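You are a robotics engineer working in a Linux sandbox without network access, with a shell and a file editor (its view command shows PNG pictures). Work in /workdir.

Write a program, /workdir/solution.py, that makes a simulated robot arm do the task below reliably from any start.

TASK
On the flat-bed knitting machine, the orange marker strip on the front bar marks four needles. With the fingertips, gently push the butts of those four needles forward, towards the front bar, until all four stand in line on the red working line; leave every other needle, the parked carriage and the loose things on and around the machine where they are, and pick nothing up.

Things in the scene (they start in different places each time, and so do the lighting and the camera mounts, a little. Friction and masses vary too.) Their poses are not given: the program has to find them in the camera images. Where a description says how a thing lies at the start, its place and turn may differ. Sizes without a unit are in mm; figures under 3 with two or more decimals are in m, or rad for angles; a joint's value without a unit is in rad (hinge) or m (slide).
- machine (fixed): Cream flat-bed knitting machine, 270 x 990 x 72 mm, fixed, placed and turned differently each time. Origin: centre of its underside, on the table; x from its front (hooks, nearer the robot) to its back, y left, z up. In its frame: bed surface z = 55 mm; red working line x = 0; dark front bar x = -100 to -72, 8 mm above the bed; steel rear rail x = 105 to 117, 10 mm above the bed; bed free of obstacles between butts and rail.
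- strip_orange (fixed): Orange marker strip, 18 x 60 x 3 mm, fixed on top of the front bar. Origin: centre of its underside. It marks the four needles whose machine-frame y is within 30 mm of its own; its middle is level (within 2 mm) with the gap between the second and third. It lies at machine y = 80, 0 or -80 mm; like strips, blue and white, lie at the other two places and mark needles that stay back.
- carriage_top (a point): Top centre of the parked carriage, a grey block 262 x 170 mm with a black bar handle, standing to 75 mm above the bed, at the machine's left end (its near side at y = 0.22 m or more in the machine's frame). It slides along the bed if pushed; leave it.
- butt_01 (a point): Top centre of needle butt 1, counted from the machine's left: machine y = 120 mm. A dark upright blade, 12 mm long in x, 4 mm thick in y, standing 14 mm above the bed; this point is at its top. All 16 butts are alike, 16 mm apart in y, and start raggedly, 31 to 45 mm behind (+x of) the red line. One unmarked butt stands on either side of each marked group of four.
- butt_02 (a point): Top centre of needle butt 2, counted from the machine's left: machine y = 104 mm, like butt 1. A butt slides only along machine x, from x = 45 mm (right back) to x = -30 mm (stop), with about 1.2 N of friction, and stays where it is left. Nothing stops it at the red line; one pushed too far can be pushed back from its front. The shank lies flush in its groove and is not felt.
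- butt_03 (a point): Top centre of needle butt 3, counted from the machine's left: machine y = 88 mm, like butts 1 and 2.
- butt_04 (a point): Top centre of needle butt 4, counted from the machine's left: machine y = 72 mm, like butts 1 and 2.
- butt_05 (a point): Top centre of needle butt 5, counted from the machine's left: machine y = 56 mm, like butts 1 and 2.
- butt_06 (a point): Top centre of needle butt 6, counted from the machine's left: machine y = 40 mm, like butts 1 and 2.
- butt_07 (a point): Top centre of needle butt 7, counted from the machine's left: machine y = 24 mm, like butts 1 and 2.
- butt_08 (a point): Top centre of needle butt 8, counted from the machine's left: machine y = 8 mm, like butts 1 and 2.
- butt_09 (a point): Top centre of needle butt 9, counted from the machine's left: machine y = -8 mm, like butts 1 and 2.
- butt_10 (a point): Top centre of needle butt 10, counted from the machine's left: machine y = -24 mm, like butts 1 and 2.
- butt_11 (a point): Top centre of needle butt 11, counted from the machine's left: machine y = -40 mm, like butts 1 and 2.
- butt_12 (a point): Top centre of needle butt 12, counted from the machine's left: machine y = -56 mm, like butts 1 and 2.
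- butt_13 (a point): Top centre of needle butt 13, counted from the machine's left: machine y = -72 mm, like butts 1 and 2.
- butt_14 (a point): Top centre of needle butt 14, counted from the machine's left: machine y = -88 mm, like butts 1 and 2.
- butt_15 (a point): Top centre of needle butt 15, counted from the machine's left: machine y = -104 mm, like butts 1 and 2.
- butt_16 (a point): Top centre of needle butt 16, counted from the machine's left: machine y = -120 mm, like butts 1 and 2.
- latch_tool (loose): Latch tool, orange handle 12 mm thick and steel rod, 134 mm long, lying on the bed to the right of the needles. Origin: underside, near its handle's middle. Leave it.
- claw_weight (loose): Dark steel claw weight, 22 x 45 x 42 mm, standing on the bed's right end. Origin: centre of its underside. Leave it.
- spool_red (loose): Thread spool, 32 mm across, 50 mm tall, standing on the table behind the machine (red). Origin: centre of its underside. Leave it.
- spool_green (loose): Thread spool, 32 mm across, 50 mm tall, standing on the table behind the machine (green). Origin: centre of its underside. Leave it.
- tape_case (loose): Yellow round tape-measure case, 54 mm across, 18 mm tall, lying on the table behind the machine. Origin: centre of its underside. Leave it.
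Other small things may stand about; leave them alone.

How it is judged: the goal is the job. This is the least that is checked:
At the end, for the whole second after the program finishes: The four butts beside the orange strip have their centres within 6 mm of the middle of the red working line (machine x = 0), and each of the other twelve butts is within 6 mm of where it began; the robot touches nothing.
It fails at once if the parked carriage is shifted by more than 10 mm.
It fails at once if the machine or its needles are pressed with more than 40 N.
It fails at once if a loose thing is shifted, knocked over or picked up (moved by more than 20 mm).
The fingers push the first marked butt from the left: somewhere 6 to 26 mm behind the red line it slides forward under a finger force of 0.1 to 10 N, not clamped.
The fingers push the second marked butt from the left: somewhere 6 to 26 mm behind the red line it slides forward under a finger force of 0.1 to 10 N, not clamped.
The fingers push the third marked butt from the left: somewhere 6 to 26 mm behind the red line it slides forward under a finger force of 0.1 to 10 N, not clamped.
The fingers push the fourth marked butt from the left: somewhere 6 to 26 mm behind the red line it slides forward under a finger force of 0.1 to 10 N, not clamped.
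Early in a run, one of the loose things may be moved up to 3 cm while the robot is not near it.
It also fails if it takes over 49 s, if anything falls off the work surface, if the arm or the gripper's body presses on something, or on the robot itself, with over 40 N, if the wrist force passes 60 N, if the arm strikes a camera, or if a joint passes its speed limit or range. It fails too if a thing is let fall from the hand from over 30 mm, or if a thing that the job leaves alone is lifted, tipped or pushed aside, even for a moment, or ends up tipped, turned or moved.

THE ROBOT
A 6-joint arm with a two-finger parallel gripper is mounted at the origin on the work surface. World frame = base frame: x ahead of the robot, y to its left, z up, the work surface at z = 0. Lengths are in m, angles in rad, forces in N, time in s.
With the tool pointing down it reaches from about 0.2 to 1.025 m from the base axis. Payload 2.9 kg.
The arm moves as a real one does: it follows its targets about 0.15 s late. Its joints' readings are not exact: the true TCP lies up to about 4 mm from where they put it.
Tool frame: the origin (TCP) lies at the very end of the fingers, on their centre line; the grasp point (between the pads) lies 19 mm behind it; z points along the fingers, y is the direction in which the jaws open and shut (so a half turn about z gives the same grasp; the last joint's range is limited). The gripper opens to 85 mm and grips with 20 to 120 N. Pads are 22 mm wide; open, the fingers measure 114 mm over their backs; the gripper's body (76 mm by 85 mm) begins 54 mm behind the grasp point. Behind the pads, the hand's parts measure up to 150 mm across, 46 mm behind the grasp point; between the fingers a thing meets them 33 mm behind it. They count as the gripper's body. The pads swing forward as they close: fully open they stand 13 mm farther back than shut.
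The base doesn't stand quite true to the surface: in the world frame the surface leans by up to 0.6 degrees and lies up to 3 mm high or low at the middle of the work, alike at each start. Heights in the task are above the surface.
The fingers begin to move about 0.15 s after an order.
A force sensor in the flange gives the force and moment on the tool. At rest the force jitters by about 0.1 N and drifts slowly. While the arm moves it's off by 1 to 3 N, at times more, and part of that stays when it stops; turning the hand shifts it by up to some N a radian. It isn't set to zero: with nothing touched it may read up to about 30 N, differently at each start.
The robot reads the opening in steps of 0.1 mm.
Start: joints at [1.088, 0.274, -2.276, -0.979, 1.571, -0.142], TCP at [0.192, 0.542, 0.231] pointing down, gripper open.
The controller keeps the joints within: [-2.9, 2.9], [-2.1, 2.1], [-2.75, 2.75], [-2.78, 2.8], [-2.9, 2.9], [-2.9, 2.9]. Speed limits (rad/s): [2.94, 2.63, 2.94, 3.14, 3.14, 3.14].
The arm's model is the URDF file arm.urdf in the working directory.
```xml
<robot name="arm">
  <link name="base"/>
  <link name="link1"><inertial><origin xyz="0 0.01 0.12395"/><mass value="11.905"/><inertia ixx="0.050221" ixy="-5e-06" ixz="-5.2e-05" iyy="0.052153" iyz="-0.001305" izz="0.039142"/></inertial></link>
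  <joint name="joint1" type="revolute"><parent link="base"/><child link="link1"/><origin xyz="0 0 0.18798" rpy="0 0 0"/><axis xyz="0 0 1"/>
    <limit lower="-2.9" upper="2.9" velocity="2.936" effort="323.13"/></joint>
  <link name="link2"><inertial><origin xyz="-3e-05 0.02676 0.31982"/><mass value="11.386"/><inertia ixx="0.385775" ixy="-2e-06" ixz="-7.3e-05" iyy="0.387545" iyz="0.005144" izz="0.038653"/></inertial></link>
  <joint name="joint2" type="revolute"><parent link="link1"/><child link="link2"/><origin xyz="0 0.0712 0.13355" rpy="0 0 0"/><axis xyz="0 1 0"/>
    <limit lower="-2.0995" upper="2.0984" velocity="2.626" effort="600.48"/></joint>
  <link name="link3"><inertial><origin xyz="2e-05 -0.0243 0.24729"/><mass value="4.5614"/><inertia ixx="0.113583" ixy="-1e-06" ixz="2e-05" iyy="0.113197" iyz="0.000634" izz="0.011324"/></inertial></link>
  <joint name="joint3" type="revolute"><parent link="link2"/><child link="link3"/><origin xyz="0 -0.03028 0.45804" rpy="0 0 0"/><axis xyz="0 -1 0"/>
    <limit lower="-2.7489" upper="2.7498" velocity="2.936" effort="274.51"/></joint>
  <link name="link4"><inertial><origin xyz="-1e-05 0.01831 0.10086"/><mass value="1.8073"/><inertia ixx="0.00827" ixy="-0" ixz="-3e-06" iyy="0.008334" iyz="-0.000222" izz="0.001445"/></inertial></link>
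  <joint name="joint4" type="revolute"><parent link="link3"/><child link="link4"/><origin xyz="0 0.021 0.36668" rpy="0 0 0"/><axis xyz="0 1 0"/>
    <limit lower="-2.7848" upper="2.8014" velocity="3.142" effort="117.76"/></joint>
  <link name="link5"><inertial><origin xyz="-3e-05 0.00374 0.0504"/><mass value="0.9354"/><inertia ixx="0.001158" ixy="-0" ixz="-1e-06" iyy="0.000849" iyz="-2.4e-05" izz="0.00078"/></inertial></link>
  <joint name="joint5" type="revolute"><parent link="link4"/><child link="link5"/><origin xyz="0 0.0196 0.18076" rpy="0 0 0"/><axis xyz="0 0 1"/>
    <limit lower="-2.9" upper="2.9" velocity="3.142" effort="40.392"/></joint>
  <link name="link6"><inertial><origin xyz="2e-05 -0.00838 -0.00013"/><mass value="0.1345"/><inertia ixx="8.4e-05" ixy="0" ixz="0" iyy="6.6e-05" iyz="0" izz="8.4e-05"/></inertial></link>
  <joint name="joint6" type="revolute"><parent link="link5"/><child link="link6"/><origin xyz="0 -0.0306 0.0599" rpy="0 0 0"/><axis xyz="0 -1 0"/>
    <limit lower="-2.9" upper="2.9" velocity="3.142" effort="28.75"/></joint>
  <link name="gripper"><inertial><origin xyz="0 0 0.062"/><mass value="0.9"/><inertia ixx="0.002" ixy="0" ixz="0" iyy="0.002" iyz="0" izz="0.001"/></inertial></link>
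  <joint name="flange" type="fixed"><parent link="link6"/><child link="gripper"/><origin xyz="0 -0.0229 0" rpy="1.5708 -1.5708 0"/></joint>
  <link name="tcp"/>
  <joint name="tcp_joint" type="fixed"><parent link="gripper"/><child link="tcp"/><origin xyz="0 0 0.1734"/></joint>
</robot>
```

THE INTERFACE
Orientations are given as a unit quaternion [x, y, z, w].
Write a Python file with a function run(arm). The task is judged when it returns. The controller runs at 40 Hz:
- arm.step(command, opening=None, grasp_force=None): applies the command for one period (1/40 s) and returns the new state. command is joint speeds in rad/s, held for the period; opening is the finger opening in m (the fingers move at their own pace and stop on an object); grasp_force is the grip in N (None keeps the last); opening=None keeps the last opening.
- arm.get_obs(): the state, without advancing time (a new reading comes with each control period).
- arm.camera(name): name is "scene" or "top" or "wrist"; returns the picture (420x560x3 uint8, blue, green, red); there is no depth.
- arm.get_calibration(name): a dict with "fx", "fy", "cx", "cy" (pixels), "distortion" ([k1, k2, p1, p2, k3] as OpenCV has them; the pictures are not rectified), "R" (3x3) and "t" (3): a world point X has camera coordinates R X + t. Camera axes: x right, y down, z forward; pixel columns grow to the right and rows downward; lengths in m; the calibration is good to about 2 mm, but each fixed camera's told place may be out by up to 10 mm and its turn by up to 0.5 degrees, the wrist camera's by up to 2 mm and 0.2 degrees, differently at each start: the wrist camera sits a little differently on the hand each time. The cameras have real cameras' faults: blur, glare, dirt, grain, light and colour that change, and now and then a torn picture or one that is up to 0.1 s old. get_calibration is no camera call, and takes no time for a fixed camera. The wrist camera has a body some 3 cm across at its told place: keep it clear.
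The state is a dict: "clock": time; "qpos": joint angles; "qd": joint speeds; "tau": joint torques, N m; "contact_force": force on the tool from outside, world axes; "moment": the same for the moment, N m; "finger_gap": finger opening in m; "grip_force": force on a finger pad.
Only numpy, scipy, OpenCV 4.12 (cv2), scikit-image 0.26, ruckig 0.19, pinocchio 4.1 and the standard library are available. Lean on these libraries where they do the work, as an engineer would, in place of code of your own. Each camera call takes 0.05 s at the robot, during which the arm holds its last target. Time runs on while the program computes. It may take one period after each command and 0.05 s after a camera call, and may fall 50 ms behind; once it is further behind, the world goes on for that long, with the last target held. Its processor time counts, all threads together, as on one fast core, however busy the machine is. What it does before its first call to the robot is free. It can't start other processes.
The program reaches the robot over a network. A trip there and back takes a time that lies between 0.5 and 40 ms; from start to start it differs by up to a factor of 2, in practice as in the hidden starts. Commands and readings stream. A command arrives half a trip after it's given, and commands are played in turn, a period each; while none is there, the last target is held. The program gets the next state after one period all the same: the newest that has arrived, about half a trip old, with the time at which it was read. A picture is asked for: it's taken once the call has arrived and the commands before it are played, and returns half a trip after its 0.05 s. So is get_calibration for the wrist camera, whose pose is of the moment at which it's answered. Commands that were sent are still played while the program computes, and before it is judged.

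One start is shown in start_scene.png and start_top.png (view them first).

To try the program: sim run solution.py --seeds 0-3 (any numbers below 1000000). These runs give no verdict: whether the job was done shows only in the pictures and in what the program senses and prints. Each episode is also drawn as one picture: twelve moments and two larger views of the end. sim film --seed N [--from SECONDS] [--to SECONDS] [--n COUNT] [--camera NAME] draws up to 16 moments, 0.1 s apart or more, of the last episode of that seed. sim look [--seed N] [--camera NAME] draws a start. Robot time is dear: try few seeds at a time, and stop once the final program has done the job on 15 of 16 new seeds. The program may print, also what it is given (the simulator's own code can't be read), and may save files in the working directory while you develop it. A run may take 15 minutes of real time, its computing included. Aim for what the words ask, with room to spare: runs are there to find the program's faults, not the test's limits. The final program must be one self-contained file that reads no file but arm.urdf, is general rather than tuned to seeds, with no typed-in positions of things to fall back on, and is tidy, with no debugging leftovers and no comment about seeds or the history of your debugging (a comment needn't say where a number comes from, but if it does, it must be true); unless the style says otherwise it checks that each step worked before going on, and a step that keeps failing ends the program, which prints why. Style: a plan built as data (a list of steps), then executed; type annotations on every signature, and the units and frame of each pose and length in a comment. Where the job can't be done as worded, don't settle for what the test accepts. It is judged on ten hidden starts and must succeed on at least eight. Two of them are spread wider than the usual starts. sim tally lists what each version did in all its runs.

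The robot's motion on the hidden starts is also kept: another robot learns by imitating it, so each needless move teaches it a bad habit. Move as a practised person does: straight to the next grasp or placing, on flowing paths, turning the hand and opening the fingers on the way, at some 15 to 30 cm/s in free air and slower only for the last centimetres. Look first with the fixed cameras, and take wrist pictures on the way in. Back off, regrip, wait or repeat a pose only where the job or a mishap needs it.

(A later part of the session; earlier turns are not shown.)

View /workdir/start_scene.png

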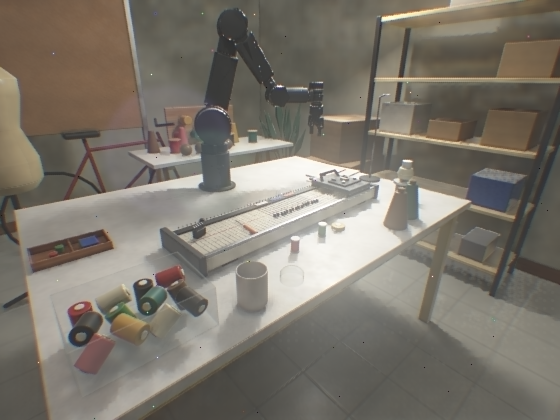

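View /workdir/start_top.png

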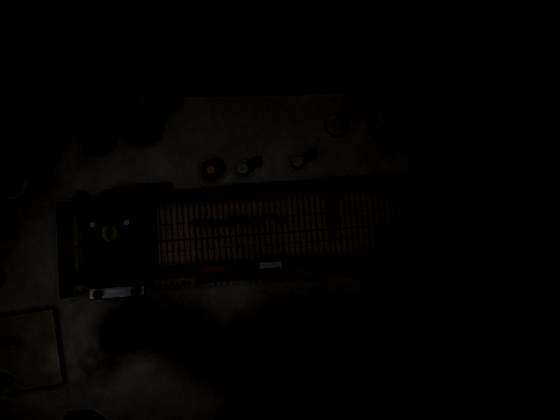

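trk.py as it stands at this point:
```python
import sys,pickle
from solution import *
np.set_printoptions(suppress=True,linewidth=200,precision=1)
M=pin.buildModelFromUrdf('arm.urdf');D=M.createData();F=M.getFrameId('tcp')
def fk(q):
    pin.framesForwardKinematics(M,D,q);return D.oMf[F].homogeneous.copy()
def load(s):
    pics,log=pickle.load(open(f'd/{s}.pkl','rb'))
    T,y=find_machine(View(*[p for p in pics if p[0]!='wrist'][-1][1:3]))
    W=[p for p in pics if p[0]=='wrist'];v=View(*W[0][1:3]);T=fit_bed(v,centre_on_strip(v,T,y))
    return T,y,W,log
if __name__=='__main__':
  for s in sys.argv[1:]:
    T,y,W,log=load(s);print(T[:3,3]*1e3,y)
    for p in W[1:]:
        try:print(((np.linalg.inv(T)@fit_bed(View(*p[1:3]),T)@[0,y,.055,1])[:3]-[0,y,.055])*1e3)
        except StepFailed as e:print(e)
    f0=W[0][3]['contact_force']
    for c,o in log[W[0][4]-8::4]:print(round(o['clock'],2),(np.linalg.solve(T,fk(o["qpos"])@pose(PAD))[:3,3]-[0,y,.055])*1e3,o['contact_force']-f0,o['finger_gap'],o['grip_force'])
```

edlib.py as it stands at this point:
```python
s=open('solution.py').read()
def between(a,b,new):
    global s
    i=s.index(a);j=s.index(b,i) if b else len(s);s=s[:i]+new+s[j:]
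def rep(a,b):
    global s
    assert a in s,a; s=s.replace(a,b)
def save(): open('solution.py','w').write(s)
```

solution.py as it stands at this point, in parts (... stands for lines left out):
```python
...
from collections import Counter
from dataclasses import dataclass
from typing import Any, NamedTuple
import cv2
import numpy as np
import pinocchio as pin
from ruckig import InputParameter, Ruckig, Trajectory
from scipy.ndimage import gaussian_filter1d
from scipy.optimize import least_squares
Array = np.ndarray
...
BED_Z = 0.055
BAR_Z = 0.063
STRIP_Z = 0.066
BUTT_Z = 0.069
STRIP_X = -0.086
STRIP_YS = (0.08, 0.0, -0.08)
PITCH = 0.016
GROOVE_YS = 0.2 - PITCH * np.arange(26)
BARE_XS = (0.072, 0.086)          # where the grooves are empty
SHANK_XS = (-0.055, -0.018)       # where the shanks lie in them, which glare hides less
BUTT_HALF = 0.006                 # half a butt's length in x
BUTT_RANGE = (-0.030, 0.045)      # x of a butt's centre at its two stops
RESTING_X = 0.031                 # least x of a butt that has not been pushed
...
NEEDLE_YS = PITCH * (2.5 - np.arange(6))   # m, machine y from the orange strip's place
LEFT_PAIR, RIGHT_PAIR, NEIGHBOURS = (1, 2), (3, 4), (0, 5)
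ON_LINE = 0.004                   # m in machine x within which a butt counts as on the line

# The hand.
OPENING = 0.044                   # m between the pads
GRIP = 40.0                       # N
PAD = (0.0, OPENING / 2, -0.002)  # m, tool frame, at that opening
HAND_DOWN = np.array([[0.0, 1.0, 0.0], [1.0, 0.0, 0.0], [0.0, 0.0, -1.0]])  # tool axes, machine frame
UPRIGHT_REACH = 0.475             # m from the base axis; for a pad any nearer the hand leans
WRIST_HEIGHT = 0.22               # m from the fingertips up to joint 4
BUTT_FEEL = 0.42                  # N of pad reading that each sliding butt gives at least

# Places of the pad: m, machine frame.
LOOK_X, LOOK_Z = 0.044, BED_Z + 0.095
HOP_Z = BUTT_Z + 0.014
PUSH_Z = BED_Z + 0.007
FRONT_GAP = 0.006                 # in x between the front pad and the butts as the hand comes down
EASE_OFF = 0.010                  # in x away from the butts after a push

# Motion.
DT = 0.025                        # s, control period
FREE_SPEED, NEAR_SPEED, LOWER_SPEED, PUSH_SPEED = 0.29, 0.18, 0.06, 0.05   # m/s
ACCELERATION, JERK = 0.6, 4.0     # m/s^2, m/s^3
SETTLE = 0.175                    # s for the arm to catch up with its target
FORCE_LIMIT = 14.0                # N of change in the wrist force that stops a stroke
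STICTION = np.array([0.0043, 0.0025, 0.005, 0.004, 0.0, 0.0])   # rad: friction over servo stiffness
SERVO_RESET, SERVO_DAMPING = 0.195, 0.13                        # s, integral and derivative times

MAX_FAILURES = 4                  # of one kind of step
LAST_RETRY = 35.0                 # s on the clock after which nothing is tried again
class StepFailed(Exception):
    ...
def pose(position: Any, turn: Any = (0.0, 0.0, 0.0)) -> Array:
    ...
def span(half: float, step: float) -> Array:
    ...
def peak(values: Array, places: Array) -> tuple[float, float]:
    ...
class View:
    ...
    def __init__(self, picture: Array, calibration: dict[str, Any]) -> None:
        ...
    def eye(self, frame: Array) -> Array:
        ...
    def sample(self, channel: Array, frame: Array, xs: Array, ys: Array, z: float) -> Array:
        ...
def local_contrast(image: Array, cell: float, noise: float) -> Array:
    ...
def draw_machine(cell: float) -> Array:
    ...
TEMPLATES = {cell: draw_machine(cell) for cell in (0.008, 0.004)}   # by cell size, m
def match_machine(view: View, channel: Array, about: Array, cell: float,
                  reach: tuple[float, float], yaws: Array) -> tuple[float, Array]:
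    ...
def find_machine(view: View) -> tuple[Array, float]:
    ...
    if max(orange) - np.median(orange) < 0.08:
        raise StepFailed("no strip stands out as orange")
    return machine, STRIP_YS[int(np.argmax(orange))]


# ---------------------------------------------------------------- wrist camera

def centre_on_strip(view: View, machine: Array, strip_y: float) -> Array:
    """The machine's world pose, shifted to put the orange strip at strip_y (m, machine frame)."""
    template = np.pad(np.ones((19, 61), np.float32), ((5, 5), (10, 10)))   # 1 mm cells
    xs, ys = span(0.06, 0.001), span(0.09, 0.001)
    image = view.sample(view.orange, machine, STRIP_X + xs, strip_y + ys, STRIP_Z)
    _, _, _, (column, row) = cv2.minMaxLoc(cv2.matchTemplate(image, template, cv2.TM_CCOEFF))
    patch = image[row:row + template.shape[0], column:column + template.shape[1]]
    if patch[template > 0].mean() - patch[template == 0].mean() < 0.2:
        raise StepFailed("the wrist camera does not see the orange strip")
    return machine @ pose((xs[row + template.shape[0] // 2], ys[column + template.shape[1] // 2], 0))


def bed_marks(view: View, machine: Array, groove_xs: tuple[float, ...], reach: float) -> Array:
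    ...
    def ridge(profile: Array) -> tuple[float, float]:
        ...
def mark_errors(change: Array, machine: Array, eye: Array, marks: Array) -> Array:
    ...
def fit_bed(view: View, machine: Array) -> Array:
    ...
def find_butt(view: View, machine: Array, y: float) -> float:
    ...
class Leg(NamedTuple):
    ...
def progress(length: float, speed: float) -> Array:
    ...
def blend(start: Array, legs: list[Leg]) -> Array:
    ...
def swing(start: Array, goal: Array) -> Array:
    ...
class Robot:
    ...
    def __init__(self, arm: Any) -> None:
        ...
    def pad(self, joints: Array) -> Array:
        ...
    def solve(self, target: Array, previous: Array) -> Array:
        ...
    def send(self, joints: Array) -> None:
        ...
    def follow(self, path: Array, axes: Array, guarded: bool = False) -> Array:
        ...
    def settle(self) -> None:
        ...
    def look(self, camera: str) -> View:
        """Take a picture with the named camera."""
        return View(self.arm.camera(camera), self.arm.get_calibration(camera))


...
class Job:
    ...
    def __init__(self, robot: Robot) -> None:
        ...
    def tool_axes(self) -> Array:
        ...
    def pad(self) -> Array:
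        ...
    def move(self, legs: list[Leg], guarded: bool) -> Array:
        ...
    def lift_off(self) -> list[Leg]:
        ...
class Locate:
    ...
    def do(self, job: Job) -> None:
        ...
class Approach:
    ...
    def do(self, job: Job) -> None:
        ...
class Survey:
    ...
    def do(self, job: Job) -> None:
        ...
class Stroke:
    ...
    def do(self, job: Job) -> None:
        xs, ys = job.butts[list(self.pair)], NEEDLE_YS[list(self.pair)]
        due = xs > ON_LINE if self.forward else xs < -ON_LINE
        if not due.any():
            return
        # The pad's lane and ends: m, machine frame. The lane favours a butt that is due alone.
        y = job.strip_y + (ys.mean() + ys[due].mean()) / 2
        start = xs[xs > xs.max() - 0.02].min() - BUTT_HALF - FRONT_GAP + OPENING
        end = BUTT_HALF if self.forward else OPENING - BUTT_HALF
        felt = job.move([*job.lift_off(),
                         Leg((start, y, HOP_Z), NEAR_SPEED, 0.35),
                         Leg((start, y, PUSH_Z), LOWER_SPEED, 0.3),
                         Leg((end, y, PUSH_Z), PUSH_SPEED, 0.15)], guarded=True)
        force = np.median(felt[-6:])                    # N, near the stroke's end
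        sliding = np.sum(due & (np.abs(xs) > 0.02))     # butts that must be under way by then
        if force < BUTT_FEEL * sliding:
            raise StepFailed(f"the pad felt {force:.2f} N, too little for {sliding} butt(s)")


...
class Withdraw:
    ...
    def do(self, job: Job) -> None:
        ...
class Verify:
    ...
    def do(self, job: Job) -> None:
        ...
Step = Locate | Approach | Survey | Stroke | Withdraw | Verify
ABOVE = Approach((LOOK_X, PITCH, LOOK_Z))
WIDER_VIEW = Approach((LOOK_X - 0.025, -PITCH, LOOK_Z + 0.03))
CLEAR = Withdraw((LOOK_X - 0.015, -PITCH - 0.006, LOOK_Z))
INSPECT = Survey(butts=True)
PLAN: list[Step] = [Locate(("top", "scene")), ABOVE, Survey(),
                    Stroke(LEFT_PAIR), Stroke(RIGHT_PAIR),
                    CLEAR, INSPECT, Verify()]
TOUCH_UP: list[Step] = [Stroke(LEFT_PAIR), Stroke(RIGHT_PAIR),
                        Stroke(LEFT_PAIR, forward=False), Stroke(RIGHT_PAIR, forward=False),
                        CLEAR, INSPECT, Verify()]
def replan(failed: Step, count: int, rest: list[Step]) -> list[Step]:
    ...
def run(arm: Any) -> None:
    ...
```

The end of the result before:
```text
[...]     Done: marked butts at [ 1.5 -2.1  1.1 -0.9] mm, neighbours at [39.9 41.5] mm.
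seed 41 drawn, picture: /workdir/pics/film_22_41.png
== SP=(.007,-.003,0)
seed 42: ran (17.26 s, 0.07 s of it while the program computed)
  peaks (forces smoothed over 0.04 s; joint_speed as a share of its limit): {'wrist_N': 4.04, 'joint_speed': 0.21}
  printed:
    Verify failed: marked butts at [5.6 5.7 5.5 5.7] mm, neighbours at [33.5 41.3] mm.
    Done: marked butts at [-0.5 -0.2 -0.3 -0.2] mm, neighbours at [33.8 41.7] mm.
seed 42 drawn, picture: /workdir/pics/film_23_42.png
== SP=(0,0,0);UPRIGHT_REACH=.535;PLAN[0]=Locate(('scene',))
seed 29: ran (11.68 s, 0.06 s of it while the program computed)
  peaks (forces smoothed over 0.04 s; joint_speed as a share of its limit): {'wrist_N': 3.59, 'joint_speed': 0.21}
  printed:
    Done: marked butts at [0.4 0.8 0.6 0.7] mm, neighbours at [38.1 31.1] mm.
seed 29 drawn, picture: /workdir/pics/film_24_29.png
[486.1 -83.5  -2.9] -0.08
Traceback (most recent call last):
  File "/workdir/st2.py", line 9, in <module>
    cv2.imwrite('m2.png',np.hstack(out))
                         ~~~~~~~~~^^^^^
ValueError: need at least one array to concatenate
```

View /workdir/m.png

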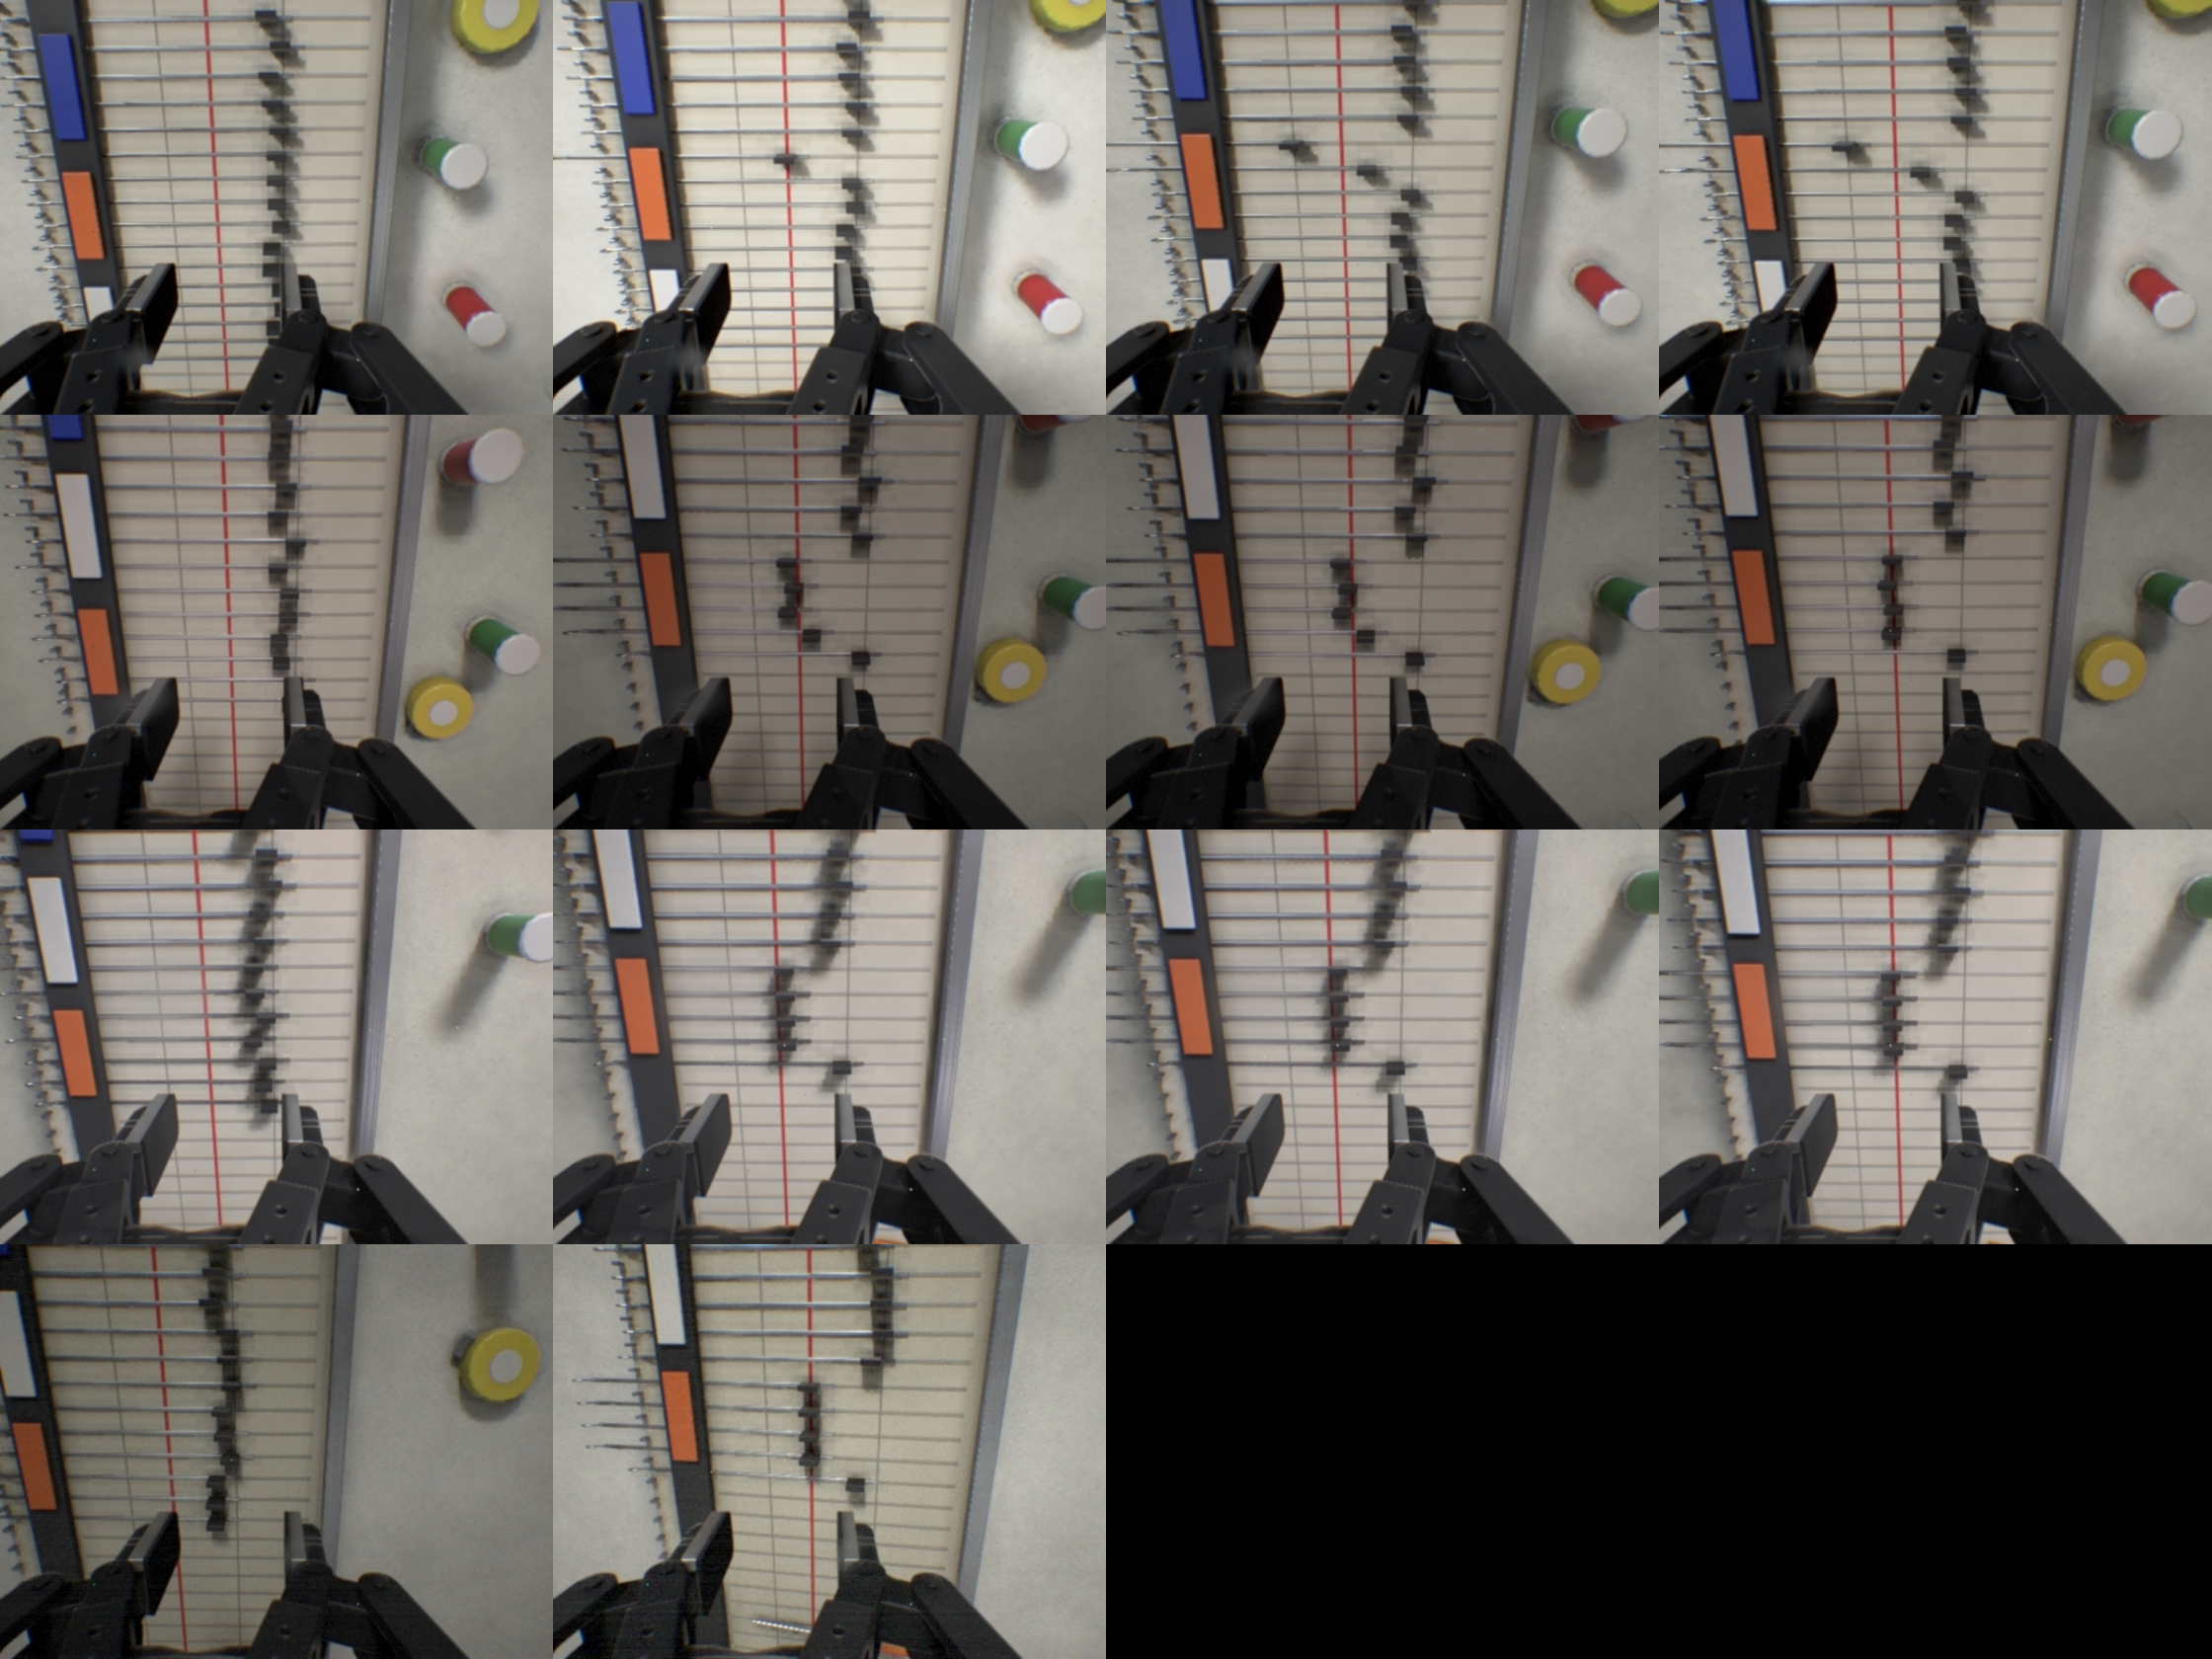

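```bash
cd /workdir; cat > fs.py <<'E'
from trk import *
out=[]
for s in 's1 s2 s3 s11 s22 s28 s32 s37 s38 f40 f41 f42'.split():
    T,y,W,log=load(s);n,im,c,o,k=W[0];v=View(im,c)
    Fr=fk(o['qpos'])@pose((.011,-.022,-.002))
    r=v.sample(im,Fr,-span(.04,.0002)[150:],span(.03,.0002)[:-60],0).astype('f4');r=(255*((r-r.min())/np.ptp(r))**.7).astype('u1')
    r=cv2.resize(r,None,fx=2,fy=2);cv2.circle(r,(301,101),2,(0,0,255),-1);cv2.putText(r,s,(5,20),0,.7,(0,0,255));out.append(r)
cv2.imwrite('m.png',np.vstack([np.hstack(out[i*4:i*4+4]) for i in range(3)]))
E
python3 fs.py
```

View /workdir/m.png

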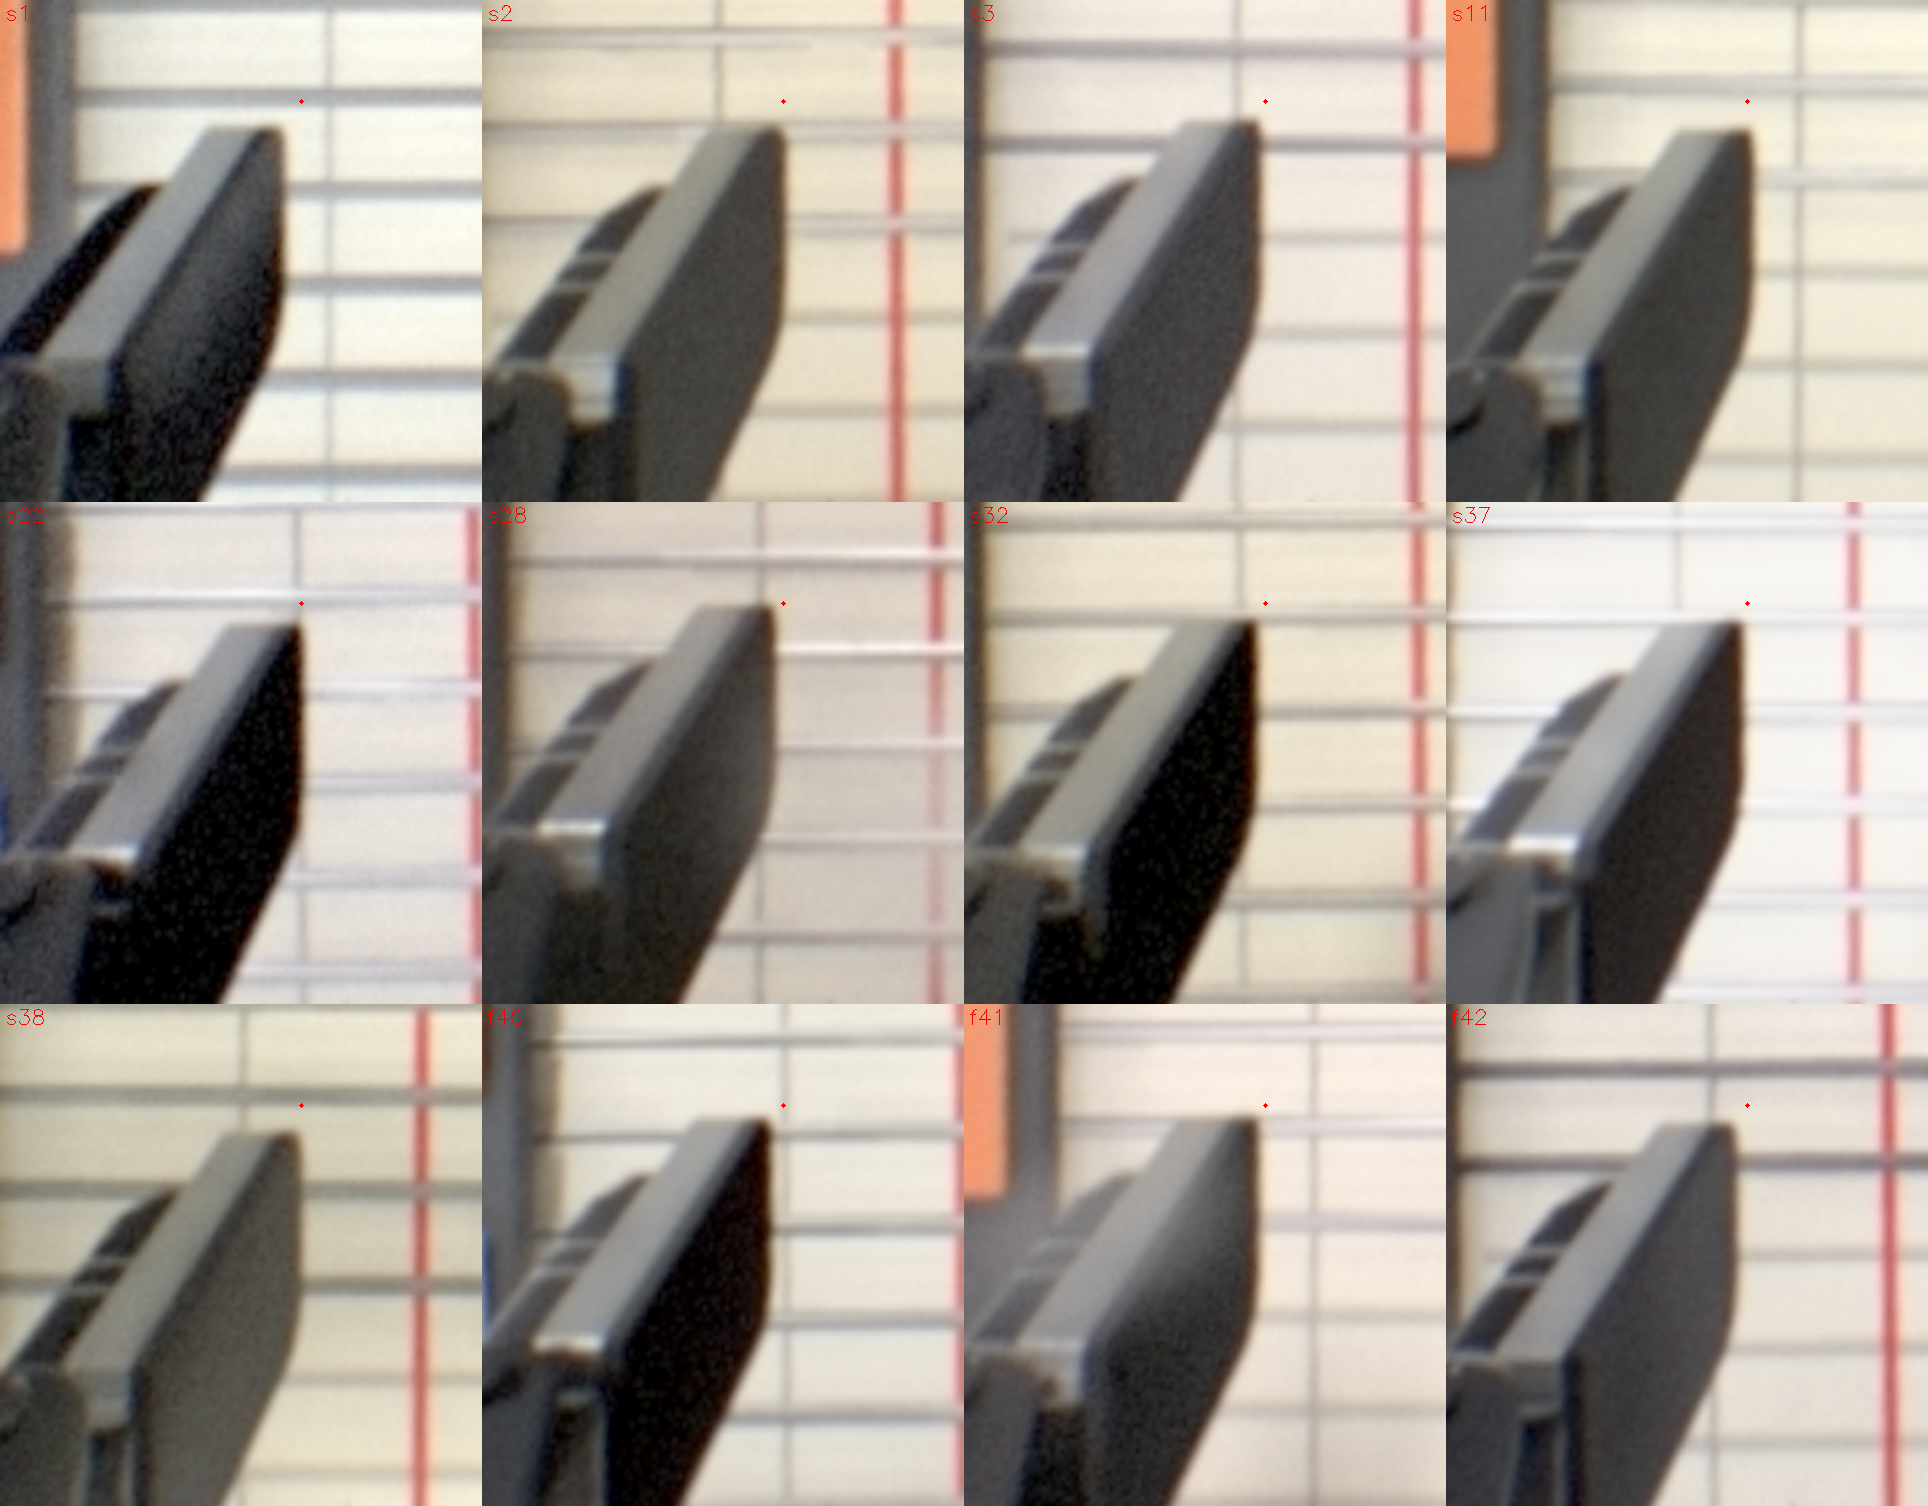

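```bash
cd /workdir; cat > ed.py <<'E'
from edlib import *
rep("HAND_DOWN = ","PAD_CORNER = (0.0091, -0.0225, -0.002)   # m, tool frame: the front pad's outline corner nearest the camera\nHAND_DOWN = ")
rep("def centre_on_strip",'''def mounting_error(view: View, tool: Array) -> Array:
    """Shift (m, world) of the wrist camera from its told place, judged by the front pad's outline.

    tool is the tool's world pose. The shift is zero if the outline is unclear.
    """
    cell = 0.0002   # m
    x, y = np.meshgrid(cell * np.arange(-150, 21), cell * np.arange(-25, 21), indexing="ij")   # m, from the corner
    outline = ((x < 0) & (y < 0) & (y < (x + 0.021) / 2)).astype(np.float32)
    shifts = span(0.004, cell)
    margin = len(shifts) // 2
    corner = tool @ pose(PAD_CORNER)
    image = view.sample(-view.value, corner, cell * np.arange(-150 - margin, 21 + margin),
                        cell * np.arange(-25 - margin, 21 + margin), 0.0)
    _, score, _, (column, row) = cv2.minMaxLoc(cv2.matchTemplate(image, outline, cv2.TM_CCOEFF_NORMED))
    seen = np.array([shifts[row], shifts[column], 0.0])   # m, from where the corner is
    if score < 0.8 or np.abs(seen).max() > 0.0035:
        return np.zeros(3)
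    sight = view.eye(corner) / np.linalg.norm(view.eye(corner))
    return corner[:3, :3] @ (sight * (seen @ sight) - seen)


def centre_on_strip''')
rep('''        return View(self.arm.camera(camera), self.arm.get_calibration(camera))
''','''        view = View(self.arm.camera(camera), self.arm.get_calibration(camera))
        self.state = self.arm.get_obs()
        if camera == "wrist":
            tool = self.pad(self.state["qpos"]) @ np.linalg.inv(pose(PAD))   # world pose
            view.from_world = view.from_world @ pose(-mounting_error(view, tool))
        return view
''')
rep('with the named camera."""','with the named camera; the wrist camera\'s told place is corrected."""')
between("        # The pad's lane","        force = np.median",'''        # The pad's lane y and its start and end x: m, machine frame.
        if np.ptp(xs) > STRADDLE:   # one butt only, the fingers passing between those beside it
            due = np.arange(2) == np.argmax(xs if self.forward else -xs)
            y, foremost = job.strip_y + ys[due].mean(), xs[due].min()
        else:                       # both between the pads, favouring one that is due alone
            y, foremost = job.strip_y + (ys.mean() + ys[due].mean()) / 2, xs.min()
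        start = foremost - BUTT_HALF - FRONT_GAP + OPENING
        end = BUTT_HALF if self.forward else OPENING - BUTT_HALF
        felt = job.move([*job.lift_off(),
                         Leg((start, y, HOP_Z), NEAR_SPEED, 0.35),
                         Leg((start, y, PUSH_Z), LOWER_SPEED if due.all() else WARY_SPEED, 0.3),
                         Leg((end, y, PUSH_Z), PUSH_SPEED if due.all() else WARY_SPEED, 0.15)], guarded=True)
''')
rep("EASE_OFF = ","STRADDLE = 0.02                   # greatest spread in x of two butts that fit between the pads\nEASE_OFF = ")
rep("ACCELERATION, JERK = ","WARY_SPEED = 0.02                 # m/s, when touching up a single butt\nACCELERATION, JERK = ")
save()
E
python3 ed.py; cat > fs2.py <<'E'
from trk import *
for s in 's1 s2 s3 s11 s22 s28 s32 s37 s38 f40 f41 f42 f29'.split():
    T,y,W,log=load(s);print(s,*[T[:3,:3].T@mounting_error(View(im,c),fk(o['qpos']))*1e3 for n,im,c,o,k in W[:3]])
E
python3 fs2.py; python3 trk.py f41 | sed -n 20,62p | cut -c1-60
```

```text
s1 [ 1.   0.5 -0.6] [ 1.   0.5 -0.6]
s2 [-0.8  0.6 -0. ] [-0.9  0.9 -0.2]
s3 [-0.2  0.   0. ] [-0.2  0.   0. ]
s11 [-1.2  0.9 -0.1] [-1.2  0.9 -0.1]
s22 [-0.8  0.3  0.1] [-0.7  0.1  0.2]
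s28 [ 0.4 -1.3  0.6] [ 0.4 -1.6  0.7]
s32 [ 0.2 -0.3  0.1] [ 0.2 -0.3  0.1]
s37 [ 0.  -0.2  0.1] [-0.1 -0.5  0.3]
s38 [-0.5  0.9 -0.3] [-0.7  0.7 -0.2]
f40 [ 0.6 -0.7  0.2] [ 0.6 -0.6  0.1] [ 0.7 -0.9  0.2]
f41 [ 0.1 -0.7  0.3] [ 0.1 -0.6  0.3] [ 0.1 -0.8  0.4]
f42 [ 0.6 -0.1 -0.1] [ 0.6 -0.1 -0.1] [ 0.6 -0.1 -0.1]
f29 [-0.4  1.3 -0.6] [-0.4  1.2 -0.4]
4.91 [56.4 18.5  8.7] [ 0.9 -0.6 -0.1] 0.043962 0.0
5.01 [52.2 19.   7.8] [ 0.9 -0.6 -0.2] 0.043962 0.0
5.11 [44.  19.4  4.8] [ 1.5 -0.8  0. ] 0.043962 0.7143166288
5.21 [38.1 19.2  3.7] [3.2 2.6 0.2] 0.043962 1.5667461667908
5.31 [34.2 19.1  4.6] [ 2.   2.1 -3.8] 0.043962 1.9579093297
5.41 [30.4 19.1  6.2] [ 2.3  2.3 -3.3] 0.043962 1.9355029938
5.51 [26.  19.1  7. ] [ 2.8  2.6 -3.1] 0.043962 1.8845114344
5.61 [21.3 19.1  7.2] [ 2.3  2.4 -3.1] 0.043962 1.8962502200
5.71 [16.3 19.1  7.3] [ 3.8  1.8 -3.8] 0.043962 1.9511024560
5.81 [11.3 19.1  7.3] [ 3.5  3.1 -3.9] 0.043962 2.0240218285
5.91 [ 6.3 19.   7.3] [ 3.2  3.6 -3.8] 0.043962 2.1204293891
6.01 [ 1.8 19.   7.2] [ 2.9  4.  -2. ] 0.043962 2.0990077313
6.11 [-0.5 19.   7.2] [ 2.   4.3 -0.9] 0.043962 2.1699525229
6.21 [-0.6 19.   7.3] [ 0.9  3.3 -3. ] 0.043962 1.7493174830
6.31 [-0.1 18.9  7.6] [-2.4  3.4 -2.9] 0.043962 1.9091046787
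6.41 [ 4.4 18.8 10.6] [-0.7 -0.4 -0.8] 0.043962 0.0
6.51 [10.3 18.2 18.1] [ 0.7 -1.3  0.2] 0.043962 0.0
6.61 [13.2 17.4 25.2] [ 0.7  0.  -0.7] 0.043962 0.0
6.71 [18.  14.1 28.9] [-0.7 -0.6 -0.5] 0.043962 0.0
6.81 [28.   6.6 31.2] [-0.8 -0.9 -1. ] 0.043962 0.0
6.91 [41.  -1.9 34.3] [ 0.2 -0.4  1.7] 0.043962 0.0
7.01 [51.3 -8.4 34.6] [ 0.2 -0.4  0.2] 0.043962 0.0
7.11 [ 56.9 -12.2  31.1] [0.5 0.1 1.3] 0.043962 0.0
7.21 [ 56.3 -12.7  22.3] [-0.2 -0.2 -0. ] 0.043962 0.0
7.31 [ 55.6 -12.5  14.8] [ 0.2 -0.5  1.3] 0.043962 0.0
7.41 [ 55.2 -12.4   9. ] [ 1.  -0.6 -0.7] 0.043962 0.0
7.51 [ 55.4 -12.6   7.3] [ 0.8 -1.3 -0.8] 0.043962 0.0
7.61 [ 53.6 -13.3   7.6] [ 1.4 -0.2  0.9] 0.043962 0.0
7.71 [ 45.9 -12.6   4.8] [ 2.  -0.3  0.5] 0.043962 0.3924736
7.81 [ 39.1 -12.2   3.2] [ 2.1 -0.1 -0.8] 0.043962 0.6719592
7.91 [ 35.3 -12.6   4.8] [ 2.3  0.4 -2.1] 0.043962 0.6537520
8.01 [ 31.6 -12.7   6.3] [ 3.2  3.8 -4.9] 0.043962 2.4090816
8.11 [ 27.2 -12.8   6.9] [ 2.6  4.1 -4.2] 0.043962 2.4615657
8.21 [ 22.3 -12.8   7. ] [ 2.9  5.  -5.3] 0.043962 2.7402796
8.31 [ 17.4 -12.8   7. ] [ 2.7  5.1 -5. ] 0.043962 2.8239054
8.41 [ 12.4 -12.8   7. ] [ 2.1  4.9 -5.7] 0.043962 2.8138980
8.51 [  7.4 -12.8   7. ] [ 2.4  4.9 -4.6] 0.043962 2.7832130
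8.61 [  2.7 -12.8   7. ] [ 2.9  5.2 -3.4] 0.043962 2.6544288
8.71 [ -0.4 -12.8   6.9] [ 2.5  4.  -2. ] 0.043962 2.6197541
8.81 [ -0.8 -12.8   7. ] [ 1.1  4.2 -4.8] 0.043962 2.5611391
8.91 [ -0.7 -12.9   7.4] [-1.2  5.1 -4.3] 0.043962 2.4682688
9.01 [  1.9 -13.1   8.9] [ 0.8  0.2 -1. ] 0.043962 0.0
9.11 [  7.  -14.   15.5] [ 1.1 -0.3 -1.1] 0.043962 0.0
```

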